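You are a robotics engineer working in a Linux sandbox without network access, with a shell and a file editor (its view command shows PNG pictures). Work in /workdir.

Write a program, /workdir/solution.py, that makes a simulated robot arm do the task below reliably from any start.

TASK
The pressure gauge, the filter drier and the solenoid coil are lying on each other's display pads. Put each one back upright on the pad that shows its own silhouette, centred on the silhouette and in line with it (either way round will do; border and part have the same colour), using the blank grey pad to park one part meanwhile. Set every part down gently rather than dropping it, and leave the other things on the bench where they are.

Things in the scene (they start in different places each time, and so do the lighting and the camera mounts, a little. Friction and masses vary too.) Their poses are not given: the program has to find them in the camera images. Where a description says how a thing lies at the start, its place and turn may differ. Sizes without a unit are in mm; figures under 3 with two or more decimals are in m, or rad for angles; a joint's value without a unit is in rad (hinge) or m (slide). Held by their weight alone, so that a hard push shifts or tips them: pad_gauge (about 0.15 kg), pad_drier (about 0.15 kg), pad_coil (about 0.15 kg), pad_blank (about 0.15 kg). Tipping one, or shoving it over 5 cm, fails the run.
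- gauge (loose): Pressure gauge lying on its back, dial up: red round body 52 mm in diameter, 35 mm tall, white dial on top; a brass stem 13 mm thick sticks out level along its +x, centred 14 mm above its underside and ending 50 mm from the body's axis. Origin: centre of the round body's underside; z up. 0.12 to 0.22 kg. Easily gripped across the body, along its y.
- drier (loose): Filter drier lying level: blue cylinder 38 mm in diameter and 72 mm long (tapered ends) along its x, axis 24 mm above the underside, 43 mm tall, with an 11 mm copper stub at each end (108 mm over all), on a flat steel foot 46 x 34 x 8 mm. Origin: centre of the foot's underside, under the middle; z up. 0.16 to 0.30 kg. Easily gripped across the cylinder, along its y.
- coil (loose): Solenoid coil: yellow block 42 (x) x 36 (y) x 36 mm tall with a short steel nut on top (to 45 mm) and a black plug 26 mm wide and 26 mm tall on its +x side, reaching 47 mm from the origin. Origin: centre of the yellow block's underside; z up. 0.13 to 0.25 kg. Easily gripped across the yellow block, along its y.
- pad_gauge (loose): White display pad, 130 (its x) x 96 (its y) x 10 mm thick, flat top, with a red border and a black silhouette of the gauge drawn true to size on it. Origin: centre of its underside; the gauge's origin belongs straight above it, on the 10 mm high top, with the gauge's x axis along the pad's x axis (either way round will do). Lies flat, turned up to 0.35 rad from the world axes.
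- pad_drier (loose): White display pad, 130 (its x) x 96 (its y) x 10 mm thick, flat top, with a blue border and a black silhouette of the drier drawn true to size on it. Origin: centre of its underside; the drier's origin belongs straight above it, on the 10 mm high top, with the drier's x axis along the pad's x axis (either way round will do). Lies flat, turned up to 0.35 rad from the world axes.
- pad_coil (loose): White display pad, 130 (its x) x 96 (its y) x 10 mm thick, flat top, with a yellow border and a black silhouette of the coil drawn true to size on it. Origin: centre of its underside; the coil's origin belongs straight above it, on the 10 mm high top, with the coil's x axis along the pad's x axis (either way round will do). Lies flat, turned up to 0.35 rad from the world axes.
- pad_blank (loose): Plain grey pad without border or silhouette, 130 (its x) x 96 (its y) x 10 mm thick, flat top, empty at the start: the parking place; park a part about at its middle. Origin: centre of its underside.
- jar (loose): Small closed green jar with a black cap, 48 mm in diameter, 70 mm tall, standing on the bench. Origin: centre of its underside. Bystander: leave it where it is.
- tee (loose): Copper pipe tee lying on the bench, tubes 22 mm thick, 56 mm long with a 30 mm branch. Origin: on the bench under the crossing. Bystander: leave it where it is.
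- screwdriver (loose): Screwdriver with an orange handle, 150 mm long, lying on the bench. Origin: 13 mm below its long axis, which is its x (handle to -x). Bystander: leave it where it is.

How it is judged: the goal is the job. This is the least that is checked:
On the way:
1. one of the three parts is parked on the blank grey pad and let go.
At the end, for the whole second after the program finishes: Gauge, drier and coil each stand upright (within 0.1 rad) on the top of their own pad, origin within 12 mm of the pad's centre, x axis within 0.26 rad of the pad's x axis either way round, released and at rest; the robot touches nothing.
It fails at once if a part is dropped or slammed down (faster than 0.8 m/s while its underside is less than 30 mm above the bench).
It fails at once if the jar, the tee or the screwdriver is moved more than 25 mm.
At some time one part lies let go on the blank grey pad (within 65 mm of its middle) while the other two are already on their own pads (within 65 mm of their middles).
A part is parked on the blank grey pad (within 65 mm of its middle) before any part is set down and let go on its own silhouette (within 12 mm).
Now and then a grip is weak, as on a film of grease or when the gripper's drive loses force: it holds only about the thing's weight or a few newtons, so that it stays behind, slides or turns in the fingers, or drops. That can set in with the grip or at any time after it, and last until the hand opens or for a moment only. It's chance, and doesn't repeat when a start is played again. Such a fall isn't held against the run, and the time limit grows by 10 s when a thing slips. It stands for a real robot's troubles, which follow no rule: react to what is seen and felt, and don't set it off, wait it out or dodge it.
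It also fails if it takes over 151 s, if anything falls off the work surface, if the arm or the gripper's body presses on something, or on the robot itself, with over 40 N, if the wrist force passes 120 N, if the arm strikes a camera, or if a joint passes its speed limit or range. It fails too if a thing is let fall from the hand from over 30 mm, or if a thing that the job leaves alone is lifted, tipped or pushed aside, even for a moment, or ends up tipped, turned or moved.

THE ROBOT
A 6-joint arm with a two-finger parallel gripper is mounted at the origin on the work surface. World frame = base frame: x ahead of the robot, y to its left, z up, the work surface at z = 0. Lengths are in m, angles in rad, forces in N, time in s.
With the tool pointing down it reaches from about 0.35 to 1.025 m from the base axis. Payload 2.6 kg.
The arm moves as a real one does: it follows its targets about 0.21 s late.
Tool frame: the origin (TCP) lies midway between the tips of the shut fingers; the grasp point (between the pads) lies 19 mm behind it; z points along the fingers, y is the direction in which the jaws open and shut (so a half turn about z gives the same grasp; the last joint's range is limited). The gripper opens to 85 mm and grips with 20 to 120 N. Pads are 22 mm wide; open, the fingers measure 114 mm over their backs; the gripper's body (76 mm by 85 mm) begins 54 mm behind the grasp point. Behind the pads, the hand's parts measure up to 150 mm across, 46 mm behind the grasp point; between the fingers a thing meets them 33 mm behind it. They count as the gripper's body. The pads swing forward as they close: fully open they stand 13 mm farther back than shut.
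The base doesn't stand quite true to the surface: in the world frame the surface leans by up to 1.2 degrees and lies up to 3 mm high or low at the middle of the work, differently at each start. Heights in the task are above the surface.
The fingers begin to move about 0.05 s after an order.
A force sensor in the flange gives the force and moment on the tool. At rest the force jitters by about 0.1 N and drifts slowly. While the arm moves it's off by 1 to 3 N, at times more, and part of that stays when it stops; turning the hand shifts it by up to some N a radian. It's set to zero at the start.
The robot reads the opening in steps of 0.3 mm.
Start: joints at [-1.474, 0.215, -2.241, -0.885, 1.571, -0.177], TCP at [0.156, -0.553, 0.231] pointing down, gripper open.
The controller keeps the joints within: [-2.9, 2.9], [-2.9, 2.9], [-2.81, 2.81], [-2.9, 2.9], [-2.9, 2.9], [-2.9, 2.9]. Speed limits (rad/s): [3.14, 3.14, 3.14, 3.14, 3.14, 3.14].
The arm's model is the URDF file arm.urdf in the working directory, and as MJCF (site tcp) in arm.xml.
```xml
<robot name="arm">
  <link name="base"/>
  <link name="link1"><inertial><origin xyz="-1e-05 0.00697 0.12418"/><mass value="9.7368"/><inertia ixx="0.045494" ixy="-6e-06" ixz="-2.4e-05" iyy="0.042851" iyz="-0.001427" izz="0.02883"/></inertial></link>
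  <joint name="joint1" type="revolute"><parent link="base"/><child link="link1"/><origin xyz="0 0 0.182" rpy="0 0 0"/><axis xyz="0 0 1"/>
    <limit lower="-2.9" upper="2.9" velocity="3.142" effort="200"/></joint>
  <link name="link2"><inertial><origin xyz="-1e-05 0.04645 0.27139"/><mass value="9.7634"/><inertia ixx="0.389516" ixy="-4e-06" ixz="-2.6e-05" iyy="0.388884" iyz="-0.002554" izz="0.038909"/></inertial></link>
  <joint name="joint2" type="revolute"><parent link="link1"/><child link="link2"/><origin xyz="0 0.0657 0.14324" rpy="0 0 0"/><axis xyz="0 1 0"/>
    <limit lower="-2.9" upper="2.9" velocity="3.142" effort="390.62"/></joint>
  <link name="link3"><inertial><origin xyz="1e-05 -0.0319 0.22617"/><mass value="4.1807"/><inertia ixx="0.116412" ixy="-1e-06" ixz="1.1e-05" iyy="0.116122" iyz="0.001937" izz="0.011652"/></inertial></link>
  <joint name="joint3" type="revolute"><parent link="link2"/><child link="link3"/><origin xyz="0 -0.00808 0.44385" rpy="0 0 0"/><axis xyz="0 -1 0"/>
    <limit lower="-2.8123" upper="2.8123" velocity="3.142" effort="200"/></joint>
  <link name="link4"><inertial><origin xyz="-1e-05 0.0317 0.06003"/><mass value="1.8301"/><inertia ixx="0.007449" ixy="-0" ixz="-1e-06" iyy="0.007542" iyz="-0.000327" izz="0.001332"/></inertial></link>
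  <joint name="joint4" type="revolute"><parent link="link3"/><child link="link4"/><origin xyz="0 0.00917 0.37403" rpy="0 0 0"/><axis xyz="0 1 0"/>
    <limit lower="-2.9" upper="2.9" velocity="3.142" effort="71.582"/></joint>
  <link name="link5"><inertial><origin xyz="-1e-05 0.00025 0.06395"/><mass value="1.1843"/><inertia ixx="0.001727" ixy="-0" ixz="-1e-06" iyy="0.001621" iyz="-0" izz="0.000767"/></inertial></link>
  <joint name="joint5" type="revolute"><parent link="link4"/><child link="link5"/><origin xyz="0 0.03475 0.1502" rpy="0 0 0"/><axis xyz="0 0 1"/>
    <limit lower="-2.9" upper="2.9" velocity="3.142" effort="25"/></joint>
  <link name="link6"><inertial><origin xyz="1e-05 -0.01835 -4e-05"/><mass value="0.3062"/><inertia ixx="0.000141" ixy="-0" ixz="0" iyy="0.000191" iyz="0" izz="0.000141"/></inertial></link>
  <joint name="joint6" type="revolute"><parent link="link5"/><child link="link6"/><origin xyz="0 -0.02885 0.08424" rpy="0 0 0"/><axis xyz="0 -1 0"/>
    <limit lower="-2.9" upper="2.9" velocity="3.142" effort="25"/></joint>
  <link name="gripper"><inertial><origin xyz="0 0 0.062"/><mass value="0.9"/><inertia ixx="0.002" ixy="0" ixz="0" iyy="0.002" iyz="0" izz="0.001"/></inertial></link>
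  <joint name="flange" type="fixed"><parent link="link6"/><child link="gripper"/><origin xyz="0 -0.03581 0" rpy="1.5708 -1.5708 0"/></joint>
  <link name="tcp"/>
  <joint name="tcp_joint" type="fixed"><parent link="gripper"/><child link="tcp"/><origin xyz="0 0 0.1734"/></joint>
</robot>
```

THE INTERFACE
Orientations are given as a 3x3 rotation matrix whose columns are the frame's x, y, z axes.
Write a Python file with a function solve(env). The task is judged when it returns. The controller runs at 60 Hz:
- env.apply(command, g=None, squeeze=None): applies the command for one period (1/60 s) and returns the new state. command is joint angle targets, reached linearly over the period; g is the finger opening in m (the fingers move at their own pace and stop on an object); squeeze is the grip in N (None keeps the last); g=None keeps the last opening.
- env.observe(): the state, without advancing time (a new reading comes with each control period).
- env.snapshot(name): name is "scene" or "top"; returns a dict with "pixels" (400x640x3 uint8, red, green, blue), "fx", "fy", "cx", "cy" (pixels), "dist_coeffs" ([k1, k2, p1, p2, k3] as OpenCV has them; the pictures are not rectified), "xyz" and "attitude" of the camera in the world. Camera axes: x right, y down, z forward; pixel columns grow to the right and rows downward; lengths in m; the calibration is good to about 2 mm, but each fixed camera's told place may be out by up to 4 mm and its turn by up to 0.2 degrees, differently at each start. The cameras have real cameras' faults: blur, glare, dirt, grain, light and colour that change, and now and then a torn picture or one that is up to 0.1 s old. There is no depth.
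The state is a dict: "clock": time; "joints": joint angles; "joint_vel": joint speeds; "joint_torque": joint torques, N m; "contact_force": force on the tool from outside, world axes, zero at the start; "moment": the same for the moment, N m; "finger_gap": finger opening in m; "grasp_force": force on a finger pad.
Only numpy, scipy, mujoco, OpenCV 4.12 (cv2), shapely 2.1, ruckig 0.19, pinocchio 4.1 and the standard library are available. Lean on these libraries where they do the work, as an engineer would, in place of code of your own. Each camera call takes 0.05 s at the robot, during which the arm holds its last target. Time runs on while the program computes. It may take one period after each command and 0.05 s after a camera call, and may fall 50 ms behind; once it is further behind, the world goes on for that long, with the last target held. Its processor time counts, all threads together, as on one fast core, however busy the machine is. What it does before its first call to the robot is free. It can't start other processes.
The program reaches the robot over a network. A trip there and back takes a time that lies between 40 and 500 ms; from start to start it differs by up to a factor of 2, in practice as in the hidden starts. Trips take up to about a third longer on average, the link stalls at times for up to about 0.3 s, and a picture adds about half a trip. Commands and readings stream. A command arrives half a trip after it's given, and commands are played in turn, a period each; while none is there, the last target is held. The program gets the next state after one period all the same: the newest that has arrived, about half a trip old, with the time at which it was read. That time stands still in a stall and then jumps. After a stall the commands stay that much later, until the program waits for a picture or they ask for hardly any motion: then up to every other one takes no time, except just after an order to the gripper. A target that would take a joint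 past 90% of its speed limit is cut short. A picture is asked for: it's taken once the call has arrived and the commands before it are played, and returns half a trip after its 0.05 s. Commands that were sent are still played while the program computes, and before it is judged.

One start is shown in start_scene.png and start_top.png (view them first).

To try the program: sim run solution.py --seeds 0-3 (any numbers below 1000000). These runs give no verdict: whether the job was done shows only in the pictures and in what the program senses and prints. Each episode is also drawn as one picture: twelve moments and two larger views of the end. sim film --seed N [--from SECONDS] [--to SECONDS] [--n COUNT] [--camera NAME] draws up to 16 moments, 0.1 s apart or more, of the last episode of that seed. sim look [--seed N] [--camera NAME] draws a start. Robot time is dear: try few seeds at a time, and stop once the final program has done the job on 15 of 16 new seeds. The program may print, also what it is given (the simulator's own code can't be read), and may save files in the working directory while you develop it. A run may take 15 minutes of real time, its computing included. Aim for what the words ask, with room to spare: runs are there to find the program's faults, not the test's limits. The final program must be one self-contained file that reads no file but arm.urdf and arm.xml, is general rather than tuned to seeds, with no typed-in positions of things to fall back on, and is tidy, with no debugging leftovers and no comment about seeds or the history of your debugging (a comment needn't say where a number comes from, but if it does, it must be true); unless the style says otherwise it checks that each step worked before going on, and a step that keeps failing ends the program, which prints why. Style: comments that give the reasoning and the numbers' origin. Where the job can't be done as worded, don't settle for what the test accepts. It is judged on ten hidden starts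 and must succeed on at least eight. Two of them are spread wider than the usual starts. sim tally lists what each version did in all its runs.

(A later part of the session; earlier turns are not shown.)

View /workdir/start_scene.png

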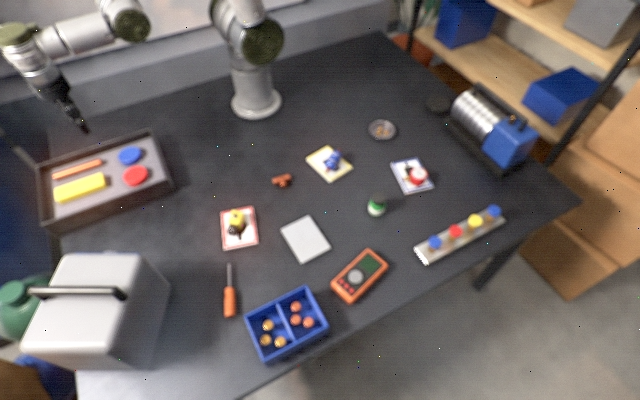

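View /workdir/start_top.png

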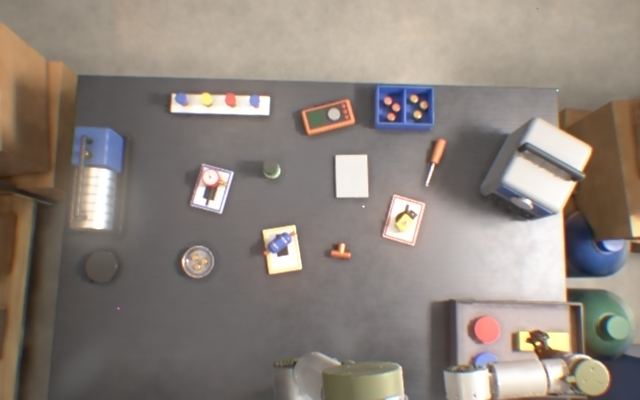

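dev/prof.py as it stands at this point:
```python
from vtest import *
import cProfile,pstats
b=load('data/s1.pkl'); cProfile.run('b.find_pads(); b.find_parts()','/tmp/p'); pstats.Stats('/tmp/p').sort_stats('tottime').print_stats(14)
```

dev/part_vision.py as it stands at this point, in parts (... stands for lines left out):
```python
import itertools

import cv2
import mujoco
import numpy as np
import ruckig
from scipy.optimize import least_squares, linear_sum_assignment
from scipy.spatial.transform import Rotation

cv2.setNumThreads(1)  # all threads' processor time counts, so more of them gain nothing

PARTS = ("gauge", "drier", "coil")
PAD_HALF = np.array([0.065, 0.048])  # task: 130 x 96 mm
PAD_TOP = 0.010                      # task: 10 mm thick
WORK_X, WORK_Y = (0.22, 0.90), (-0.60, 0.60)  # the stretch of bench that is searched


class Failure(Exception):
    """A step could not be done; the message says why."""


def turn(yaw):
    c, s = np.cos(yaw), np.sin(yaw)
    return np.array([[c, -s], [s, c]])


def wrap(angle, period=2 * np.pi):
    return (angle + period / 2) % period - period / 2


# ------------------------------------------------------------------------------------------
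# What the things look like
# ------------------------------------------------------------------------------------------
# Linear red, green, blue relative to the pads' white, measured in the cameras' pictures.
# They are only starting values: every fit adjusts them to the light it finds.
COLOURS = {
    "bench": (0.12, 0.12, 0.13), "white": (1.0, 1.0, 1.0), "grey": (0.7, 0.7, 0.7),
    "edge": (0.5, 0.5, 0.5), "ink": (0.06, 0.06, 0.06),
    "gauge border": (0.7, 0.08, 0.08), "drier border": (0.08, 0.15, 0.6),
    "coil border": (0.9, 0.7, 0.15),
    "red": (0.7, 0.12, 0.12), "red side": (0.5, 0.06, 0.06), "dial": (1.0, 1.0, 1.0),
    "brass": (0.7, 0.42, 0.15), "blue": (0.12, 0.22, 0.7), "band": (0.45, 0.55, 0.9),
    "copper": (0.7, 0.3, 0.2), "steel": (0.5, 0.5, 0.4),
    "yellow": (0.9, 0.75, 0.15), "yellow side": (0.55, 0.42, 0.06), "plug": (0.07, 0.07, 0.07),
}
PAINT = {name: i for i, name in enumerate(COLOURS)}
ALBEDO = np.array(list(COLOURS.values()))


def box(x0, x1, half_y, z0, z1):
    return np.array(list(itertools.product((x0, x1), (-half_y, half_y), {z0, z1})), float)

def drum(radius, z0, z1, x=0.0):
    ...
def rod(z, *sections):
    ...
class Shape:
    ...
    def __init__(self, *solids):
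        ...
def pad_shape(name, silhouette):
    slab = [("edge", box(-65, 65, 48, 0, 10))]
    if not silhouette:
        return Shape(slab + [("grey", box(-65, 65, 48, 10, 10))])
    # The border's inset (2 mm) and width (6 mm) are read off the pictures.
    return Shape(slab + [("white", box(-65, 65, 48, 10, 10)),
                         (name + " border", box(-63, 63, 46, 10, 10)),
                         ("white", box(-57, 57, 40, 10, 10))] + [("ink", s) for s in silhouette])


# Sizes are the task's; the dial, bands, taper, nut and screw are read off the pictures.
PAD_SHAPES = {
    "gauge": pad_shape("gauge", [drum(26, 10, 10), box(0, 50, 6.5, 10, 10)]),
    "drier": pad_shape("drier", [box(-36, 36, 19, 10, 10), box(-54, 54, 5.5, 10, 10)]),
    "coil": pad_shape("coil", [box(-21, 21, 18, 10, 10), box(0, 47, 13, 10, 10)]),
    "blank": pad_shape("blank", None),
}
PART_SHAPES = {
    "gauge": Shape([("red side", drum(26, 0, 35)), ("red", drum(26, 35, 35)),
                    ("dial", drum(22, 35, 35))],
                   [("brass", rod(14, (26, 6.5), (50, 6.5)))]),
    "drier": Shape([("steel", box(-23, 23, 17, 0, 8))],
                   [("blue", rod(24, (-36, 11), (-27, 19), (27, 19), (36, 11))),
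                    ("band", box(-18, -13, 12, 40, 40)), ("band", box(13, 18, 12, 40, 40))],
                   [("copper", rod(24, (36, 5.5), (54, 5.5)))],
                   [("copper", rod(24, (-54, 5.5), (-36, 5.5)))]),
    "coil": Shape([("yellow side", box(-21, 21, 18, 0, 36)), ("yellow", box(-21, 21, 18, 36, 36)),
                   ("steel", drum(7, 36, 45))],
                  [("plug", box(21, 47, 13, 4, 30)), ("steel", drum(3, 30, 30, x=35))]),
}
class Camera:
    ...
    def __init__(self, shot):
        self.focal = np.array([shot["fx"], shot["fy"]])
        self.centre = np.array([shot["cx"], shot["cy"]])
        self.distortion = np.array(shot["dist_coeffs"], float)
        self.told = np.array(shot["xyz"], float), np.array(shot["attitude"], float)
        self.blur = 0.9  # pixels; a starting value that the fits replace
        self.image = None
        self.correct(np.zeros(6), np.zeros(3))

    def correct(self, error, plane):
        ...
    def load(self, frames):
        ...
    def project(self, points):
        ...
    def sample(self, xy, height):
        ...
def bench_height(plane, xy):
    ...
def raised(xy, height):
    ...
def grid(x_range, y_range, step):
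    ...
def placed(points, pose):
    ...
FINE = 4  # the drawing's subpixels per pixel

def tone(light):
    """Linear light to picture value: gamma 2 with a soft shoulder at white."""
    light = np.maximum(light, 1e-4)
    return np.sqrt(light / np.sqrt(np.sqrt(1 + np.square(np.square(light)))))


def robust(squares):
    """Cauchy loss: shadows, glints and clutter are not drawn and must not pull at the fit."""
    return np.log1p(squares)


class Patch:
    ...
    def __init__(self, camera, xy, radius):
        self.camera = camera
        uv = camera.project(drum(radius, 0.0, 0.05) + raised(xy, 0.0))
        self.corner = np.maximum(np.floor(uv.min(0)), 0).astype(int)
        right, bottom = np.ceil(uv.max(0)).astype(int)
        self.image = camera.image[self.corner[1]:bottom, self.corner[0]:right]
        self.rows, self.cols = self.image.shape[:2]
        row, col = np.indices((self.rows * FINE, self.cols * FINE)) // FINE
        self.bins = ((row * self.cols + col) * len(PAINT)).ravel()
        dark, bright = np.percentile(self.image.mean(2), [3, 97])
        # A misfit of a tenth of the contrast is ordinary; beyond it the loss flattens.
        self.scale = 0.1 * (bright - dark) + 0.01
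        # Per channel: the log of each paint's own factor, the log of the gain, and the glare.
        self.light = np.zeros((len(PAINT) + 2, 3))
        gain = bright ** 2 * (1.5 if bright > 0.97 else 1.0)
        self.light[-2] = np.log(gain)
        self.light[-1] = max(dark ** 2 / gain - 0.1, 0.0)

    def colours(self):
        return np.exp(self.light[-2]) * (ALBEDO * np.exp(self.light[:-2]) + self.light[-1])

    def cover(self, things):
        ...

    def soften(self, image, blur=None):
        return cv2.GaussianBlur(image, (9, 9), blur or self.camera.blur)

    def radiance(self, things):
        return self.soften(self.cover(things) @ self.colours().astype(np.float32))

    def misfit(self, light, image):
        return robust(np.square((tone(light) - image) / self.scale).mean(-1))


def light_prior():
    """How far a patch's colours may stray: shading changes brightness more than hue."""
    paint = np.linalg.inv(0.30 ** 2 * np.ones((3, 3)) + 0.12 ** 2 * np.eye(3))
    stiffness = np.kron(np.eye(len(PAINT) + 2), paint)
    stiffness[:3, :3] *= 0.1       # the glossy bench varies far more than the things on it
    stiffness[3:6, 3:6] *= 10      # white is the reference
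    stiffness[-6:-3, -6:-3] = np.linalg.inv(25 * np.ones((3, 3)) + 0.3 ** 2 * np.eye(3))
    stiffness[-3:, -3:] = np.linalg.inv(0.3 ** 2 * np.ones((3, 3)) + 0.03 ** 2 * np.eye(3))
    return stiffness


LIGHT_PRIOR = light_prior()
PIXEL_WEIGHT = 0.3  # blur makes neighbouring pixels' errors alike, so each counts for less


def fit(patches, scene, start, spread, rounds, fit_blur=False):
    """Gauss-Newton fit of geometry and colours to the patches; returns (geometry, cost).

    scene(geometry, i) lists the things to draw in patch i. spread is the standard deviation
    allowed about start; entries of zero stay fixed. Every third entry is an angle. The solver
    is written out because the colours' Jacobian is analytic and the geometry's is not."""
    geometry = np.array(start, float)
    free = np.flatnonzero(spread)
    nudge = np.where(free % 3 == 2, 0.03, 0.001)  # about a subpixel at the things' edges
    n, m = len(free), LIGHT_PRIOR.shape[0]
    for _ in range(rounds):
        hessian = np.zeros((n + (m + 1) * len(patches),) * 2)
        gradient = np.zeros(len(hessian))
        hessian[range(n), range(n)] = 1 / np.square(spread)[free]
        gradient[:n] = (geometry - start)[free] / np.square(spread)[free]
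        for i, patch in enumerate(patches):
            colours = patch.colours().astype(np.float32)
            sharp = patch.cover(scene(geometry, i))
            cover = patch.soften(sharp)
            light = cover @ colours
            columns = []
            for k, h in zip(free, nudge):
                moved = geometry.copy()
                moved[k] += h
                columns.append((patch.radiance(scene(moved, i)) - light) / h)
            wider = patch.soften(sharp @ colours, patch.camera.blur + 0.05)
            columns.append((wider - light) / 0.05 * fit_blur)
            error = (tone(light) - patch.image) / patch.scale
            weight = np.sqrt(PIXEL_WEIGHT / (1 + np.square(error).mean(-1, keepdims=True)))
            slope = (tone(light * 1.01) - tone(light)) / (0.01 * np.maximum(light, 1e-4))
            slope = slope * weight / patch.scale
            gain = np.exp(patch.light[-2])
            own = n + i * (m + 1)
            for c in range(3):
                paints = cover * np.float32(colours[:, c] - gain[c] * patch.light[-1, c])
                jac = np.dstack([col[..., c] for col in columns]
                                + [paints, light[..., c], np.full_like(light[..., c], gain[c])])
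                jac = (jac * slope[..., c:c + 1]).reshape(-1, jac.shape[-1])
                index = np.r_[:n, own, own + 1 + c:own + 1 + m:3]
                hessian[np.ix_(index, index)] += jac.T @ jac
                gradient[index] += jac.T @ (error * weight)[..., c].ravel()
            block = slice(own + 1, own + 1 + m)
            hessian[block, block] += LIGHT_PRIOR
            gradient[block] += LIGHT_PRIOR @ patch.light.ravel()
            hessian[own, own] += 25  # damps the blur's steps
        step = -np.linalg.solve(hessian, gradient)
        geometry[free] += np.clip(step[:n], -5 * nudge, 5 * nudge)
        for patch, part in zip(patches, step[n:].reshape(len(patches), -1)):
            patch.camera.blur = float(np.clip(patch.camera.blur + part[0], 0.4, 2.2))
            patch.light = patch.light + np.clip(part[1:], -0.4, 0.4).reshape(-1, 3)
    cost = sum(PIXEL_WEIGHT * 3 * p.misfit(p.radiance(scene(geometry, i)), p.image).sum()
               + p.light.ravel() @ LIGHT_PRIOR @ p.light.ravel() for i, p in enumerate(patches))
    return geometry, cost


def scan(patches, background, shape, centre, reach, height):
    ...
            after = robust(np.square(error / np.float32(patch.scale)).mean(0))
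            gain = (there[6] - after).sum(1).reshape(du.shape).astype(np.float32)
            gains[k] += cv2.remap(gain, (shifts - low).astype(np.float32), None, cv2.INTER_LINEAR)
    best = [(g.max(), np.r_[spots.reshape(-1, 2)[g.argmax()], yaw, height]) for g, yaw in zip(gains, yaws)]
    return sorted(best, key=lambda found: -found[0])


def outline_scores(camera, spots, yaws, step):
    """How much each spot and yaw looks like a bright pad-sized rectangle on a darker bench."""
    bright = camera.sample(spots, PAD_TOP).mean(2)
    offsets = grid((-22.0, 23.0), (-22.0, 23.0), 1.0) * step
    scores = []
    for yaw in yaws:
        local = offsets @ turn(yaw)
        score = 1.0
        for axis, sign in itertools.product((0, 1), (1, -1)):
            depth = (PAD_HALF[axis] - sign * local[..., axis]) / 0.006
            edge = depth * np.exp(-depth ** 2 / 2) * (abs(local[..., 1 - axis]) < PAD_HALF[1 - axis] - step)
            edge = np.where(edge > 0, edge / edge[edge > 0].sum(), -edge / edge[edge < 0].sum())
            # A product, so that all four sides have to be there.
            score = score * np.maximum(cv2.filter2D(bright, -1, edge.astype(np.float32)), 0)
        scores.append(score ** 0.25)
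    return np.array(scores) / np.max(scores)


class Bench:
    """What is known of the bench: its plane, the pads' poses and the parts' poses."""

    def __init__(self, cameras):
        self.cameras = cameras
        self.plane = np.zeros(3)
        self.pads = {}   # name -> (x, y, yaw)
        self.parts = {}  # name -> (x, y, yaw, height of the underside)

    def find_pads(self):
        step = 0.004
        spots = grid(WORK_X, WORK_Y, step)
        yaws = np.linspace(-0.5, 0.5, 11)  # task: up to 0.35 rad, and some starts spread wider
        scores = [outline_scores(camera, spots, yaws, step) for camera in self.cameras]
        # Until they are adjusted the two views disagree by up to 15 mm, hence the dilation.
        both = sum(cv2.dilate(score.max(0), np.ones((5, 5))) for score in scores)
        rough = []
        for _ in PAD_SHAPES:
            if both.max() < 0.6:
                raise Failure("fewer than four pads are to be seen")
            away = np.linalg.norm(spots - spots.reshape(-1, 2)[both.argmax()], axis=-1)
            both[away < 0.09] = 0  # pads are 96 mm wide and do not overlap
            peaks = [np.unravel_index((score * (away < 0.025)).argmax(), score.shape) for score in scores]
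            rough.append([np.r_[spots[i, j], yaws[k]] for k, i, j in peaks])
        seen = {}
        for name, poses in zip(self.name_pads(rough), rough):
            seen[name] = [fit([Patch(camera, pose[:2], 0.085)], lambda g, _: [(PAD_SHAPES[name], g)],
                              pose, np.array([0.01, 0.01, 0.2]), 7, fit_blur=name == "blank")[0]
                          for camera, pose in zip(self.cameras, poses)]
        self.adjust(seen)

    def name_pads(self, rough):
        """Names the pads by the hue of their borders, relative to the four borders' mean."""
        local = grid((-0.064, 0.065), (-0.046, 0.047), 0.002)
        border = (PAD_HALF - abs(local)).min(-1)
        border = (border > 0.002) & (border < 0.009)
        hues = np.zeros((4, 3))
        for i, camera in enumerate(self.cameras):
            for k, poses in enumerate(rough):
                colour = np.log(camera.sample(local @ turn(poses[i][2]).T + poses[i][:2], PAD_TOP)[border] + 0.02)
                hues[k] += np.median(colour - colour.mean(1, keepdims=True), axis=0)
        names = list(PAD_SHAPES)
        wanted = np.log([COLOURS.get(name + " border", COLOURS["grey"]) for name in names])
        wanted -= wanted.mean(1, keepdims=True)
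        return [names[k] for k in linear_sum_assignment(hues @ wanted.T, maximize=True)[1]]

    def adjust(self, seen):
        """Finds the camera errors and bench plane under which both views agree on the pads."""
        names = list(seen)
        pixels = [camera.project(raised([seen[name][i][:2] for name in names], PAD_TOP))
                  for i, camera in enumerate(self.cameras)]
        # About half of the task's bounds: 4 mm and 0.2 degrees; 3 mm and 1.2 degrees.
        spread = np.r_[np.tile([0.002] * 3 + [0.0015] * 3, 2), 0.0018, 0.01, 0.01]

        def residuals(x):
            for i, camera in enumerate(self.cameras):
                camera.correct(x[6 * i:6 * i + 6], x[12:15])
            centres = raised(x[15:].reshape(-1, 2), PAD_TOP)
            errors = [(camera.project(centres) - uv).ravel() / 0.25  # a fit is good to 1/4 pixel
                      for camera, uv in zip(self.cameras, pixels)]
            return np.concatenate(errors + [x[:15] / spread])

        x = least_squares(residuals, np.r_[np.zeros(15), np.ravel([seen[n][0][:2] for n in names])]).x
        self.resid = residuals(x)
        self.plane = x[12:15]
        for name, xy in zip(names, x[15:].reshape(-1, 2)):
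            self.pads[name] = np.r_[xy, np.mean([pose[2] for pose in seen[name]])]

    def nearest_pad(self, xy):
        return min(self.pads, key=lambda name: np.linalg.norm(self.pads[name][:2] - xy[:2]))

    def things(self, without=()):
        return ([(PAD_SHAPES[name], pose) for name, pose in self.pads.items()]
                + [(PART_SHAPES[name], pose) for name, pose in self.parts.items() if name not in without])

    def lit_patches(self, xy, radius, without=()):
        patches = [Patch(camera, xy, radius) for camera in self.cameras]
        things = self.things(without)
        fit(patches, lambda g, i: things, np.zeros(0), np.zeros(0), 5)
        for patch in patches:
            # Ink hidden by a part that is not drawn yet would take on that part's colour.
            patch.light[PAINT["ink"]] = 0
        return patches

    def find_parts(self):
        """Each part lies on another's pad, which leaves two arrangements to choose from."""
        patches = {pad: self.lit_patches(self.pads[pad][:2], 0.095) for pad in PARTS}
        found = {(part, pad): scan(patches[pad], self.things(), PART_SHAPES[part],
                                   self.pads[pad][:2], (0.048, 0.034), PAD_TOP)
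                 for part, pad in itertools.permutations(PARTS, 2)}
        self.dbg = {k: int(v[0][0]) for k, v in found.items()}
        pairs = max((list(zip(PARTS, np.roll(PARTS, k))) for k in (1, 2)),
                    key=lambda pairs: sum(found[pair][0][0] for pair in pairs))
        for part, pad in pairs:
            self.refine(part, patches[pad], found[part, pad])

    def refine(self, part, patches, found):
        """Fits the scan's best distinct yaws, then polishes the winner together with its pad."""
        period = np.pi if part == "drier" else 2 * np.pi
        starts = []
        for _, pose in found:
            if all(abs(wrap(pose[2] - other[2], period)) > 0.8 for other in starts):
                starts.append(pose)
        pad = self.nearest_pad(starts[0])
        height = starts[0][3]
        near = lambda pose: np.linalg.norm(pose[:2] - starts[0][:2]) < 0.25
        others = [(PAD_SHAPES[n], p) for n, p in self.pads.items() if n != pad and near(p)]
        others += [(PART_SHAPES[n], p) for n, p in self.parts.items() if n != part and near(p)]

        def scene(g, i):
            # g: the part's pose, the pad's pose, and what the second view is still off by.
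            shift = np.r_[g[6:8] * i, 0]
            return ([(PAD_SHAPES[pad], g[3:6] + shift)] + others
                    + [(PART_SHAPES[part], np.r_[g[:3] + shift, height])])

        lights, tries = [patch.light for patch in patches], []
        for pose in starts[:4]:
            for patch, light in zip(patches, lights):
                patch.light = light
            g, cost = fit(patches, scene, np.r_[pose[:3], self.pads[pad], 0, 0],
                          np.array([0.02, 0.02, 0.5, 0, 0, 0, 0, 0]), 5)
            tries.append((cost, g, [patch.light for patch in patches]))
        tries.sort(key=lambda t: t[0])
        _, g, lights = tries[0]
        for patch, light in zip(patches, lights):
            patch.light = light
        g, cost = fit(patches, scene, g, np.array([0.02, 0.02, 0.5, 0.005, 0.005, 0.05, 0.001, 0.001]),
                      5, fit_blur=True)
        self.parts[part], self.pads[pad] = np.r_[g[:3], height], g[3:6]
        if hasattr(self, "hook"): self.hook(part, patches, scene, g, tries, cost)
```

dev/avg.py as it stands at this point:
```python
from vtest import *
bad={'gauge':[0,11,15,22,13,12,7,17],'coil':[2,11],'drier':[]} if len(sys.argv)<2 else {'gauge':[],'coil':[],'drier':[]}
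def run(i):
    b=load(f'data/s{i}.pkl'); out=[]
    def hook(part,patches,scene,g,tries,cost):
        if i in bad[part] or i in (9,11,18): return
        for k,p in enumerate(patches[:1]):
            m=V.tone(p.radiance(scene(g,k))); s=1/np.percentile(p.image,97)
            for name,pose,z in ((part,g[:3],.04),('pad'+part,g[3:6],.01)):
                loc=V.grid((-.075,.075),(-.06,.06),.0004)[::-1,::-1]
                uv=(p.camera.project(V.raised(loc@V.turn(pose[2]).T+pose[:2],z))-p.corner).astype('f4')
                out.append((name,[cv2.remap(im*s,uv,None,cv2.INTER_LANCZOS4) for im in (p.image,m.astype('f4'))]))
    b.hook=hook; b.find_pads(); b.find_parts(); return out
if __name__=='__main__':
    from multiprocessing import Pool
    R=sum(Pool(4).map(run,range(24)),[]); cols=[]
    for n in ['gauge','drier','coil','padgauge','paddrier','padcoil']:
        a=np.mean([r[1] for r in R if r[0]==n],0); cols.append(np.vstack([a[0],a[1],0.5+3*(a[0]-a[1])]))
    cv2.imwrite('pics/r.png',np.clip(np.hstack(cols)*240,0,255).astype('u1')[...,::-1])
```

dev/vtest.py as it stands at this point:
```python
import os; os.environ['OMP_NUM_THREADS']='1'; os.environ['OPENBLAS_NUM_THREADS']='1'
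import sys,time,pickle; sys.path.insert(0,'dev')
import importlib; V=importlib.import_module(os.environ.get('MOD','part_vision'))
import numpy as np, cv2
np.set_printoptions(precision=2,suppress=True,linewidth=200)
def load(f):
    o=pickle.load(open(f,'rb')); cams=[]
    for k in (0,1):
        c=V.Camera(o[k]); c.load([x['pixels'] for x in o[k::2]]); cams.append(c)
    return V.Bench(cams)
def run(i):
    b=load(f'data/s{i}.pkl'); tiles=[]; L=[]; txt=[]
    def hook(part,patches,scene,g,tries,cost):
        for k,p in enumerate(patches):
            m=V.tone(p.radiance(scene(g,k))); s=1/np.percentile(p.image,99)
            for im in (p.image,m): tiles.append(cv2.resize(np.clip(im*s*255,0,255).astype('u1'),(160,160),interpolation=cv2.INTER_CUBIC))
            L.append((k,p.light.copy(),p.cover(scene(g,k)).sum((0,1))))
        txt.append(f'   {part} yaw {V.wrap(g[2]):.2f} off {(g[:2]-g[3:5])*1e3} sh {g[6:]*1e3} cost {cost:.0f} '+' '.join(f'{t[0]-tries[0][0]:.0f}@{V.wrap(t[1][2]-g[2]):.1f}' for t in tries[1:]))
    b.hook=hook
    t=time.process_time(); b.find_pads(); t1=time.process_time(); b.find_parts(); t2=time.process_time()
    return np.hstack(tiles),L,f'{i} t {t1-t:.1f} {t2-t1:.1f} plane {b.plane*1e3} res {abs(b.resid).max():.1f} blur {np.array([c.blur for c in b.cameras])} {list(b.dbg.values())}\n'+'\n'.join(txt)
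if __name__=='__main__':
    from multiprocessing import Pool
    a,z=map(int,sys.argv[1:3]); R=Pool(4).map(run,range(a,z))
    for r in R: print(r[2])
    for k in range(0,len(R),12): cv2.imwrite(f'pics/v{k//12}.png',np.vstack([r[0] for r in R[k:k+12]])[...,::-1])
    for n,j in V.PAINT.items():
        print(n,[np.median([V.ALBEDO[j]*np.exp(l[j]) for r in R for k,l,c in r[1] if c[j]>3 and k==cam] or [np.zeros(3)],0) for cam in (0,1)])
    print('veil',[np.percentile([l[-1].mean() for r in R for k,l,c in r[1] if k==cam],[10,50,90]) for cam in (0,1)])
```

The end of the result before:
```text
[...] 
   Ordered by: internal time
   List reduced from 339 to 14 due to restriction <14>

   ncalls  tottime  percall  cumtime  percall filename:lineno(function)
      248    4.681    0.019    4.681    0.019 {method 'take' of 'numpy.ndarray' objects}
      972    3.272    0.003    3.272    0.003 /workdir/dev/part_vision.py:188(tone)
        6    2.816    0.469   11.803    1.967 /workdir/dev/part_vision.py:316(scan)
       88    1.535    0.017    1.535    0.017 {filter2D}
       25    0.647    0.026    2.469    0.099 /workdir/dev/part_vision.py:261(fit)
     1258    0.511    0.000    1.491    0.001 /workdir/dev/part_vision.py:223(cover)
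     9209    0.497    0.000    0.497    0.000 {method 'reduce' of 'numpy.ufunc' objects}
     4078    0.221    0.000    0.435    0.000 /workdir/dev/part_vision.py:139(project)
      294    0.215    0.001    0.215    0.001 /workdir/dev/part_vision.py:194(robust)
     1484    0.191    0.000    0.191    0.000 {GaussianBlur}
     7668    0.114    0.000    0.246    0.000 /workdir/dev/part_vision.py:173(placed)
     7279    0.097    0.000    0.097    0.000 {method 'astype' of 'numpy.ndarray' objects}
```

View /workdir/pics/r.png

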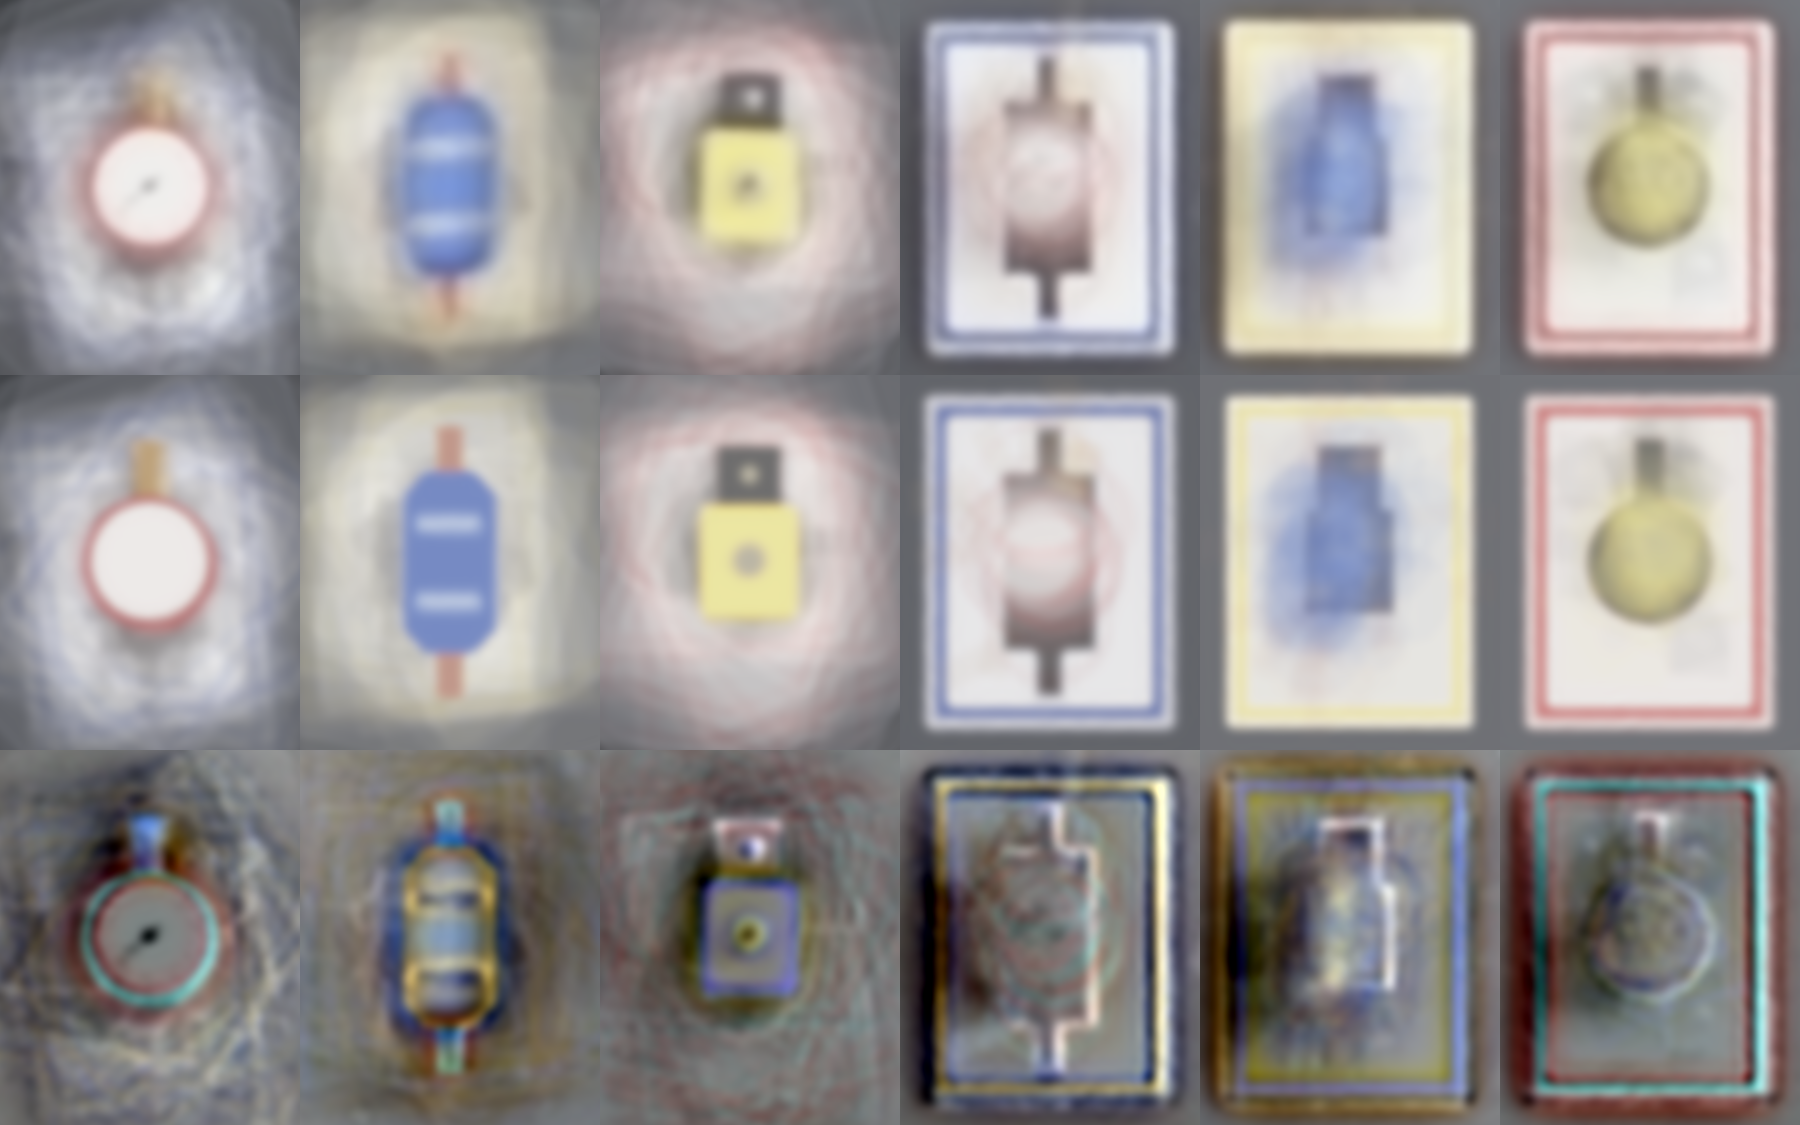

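View /workdir/pics/v0.png

View /workdir/pics/v1.png

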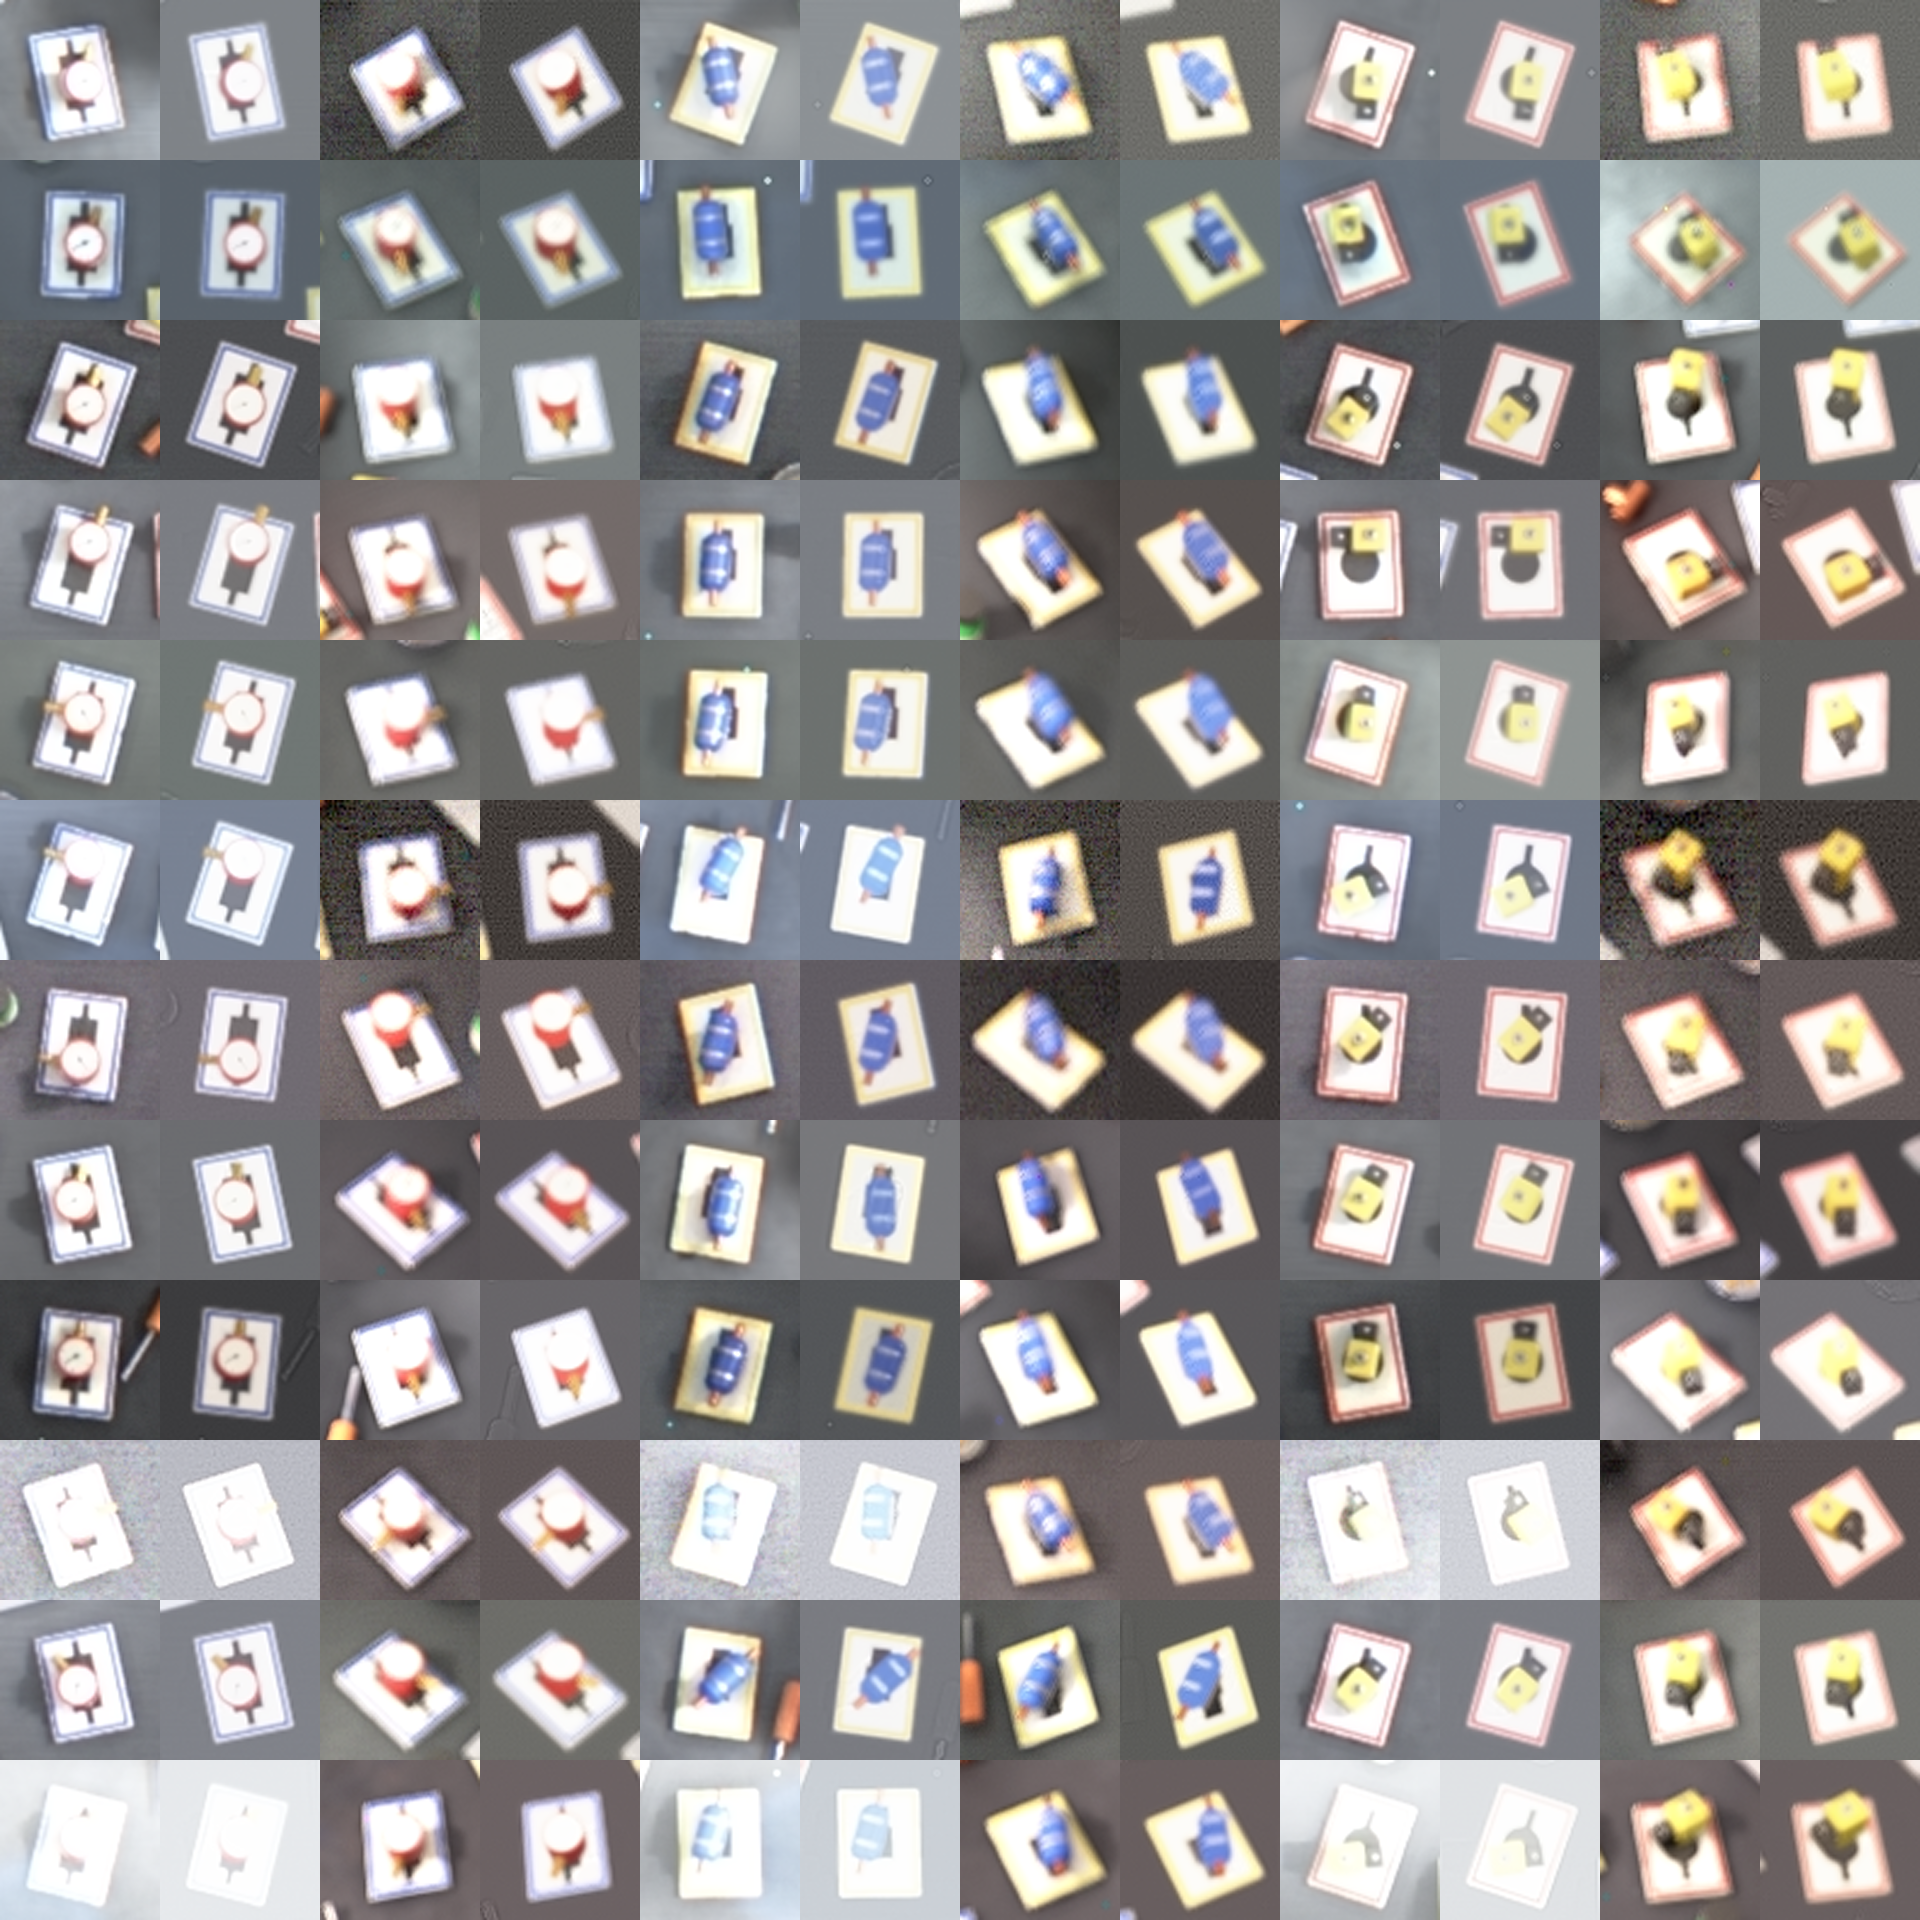

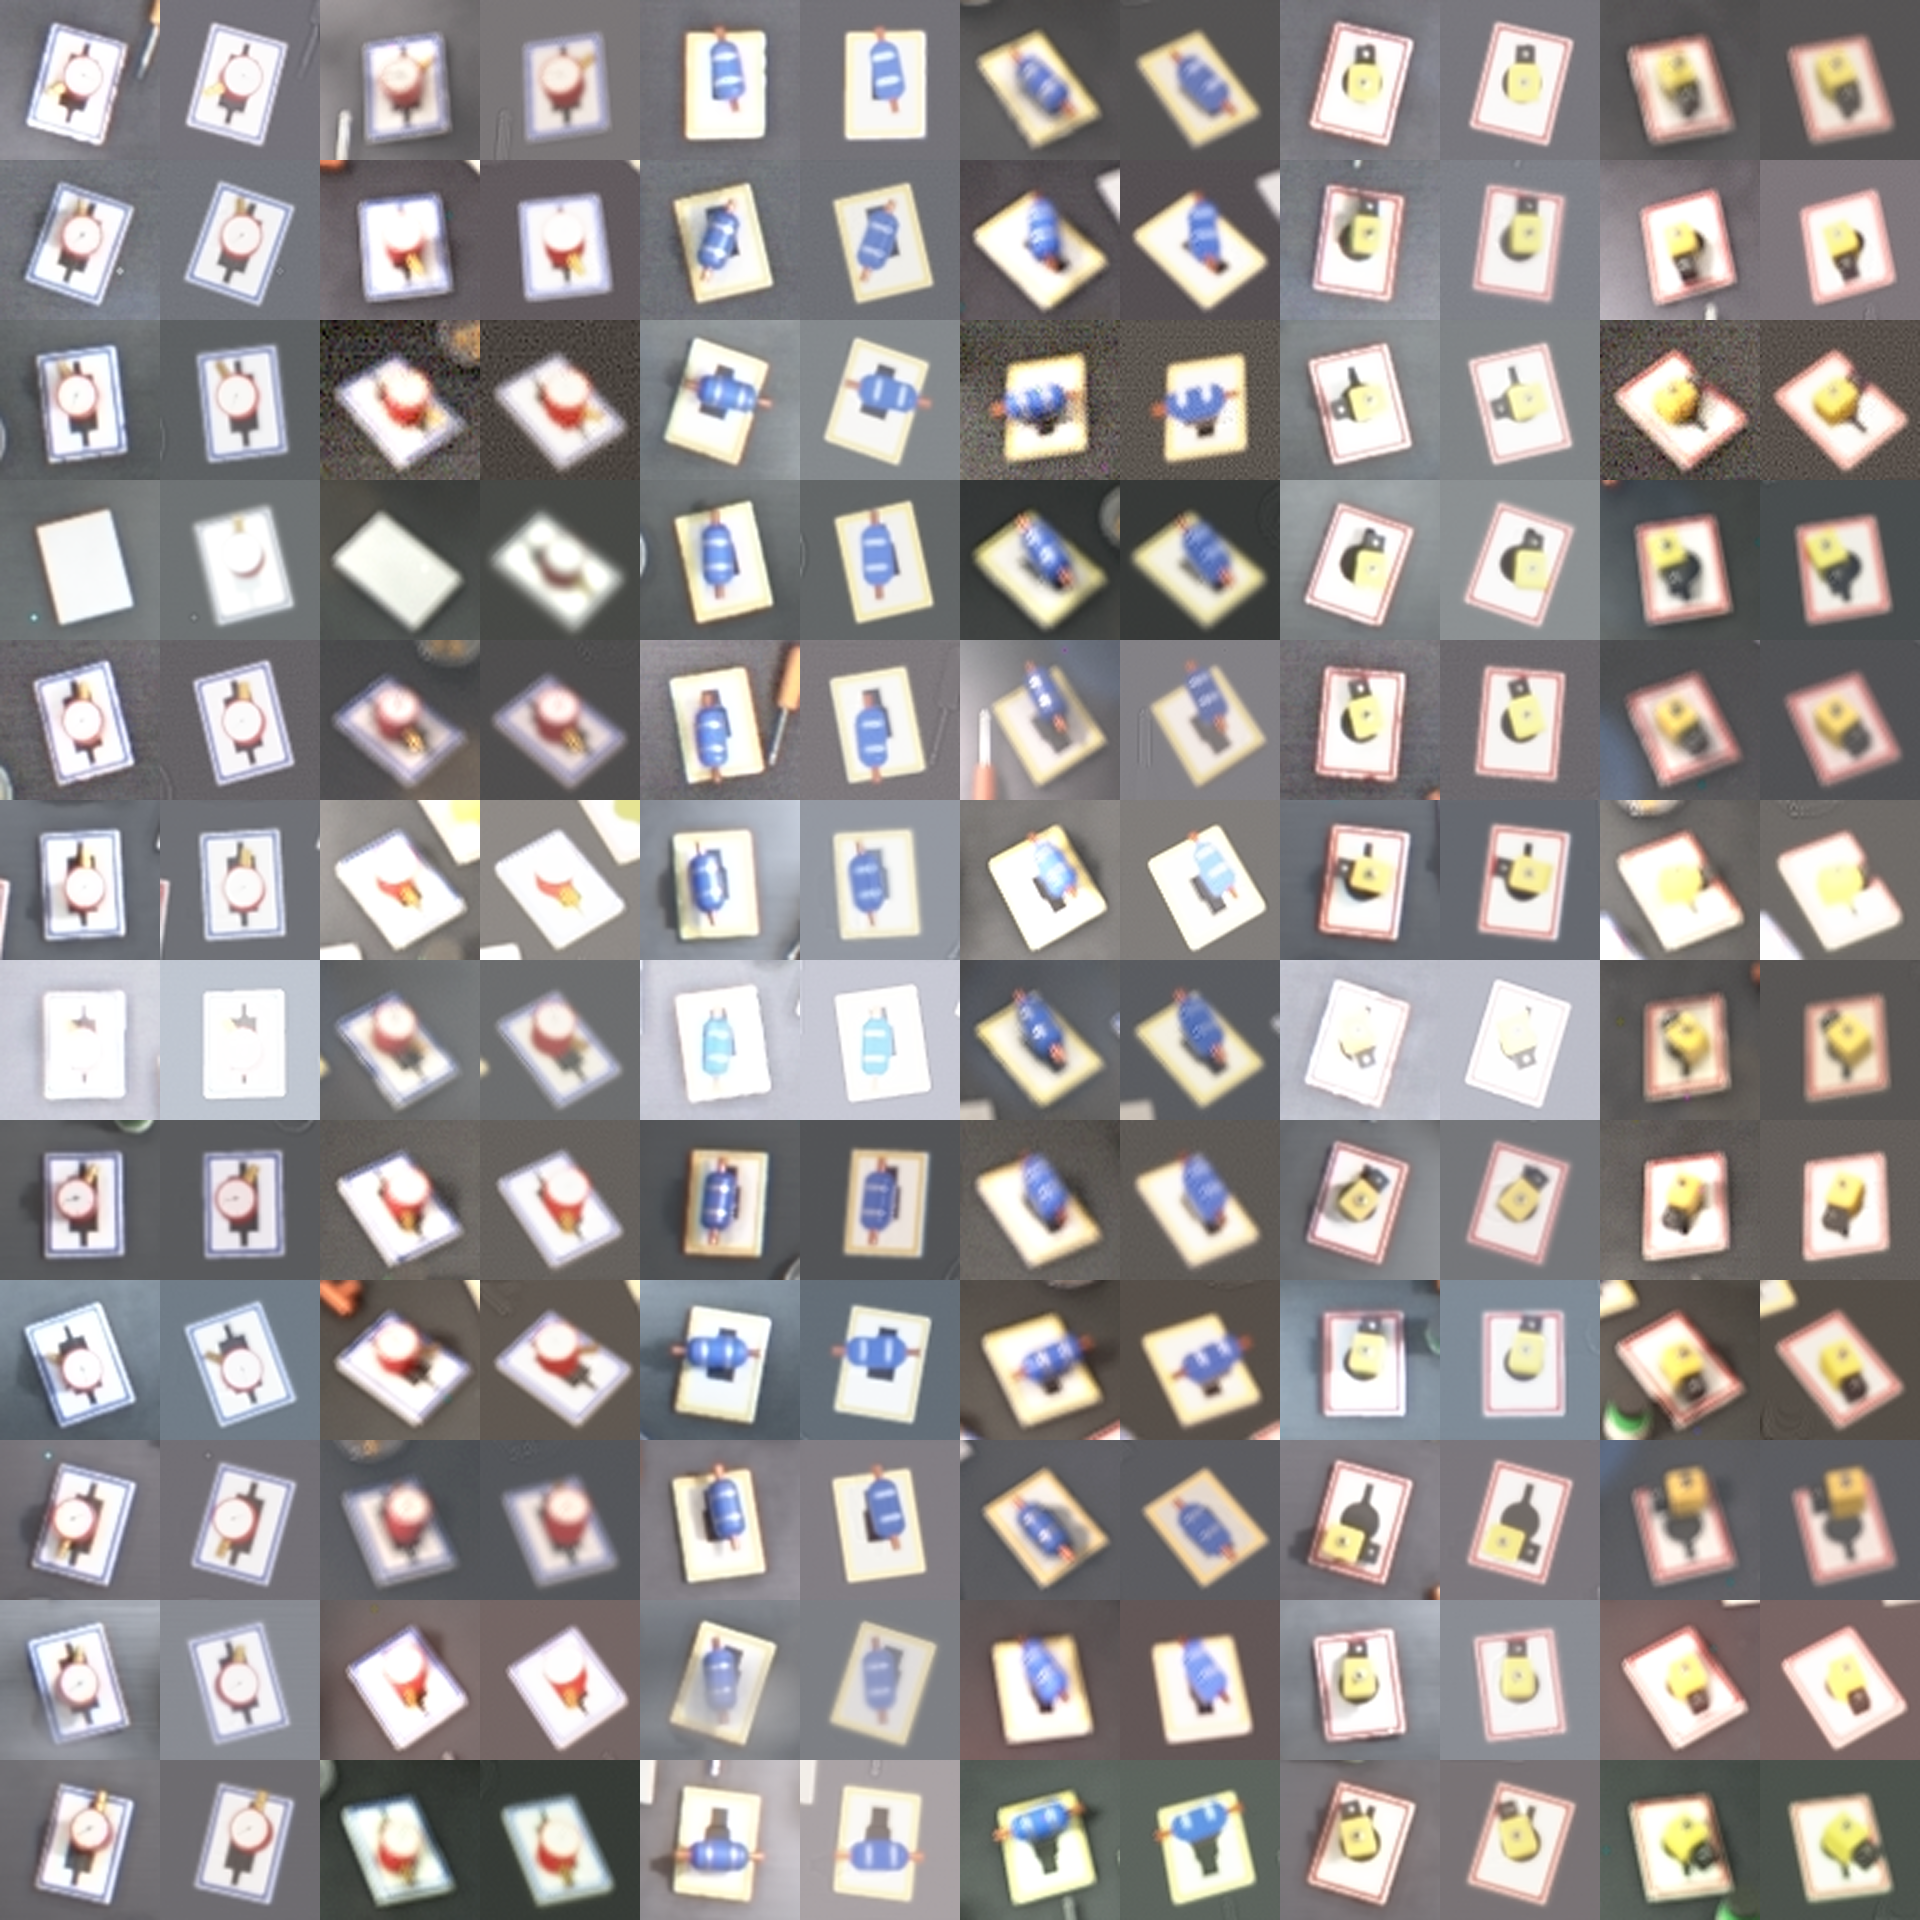

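View /workdir/pics/m.png

```text
The path /workdir/pics/m.png does not exist. Please provide a valid path.
```

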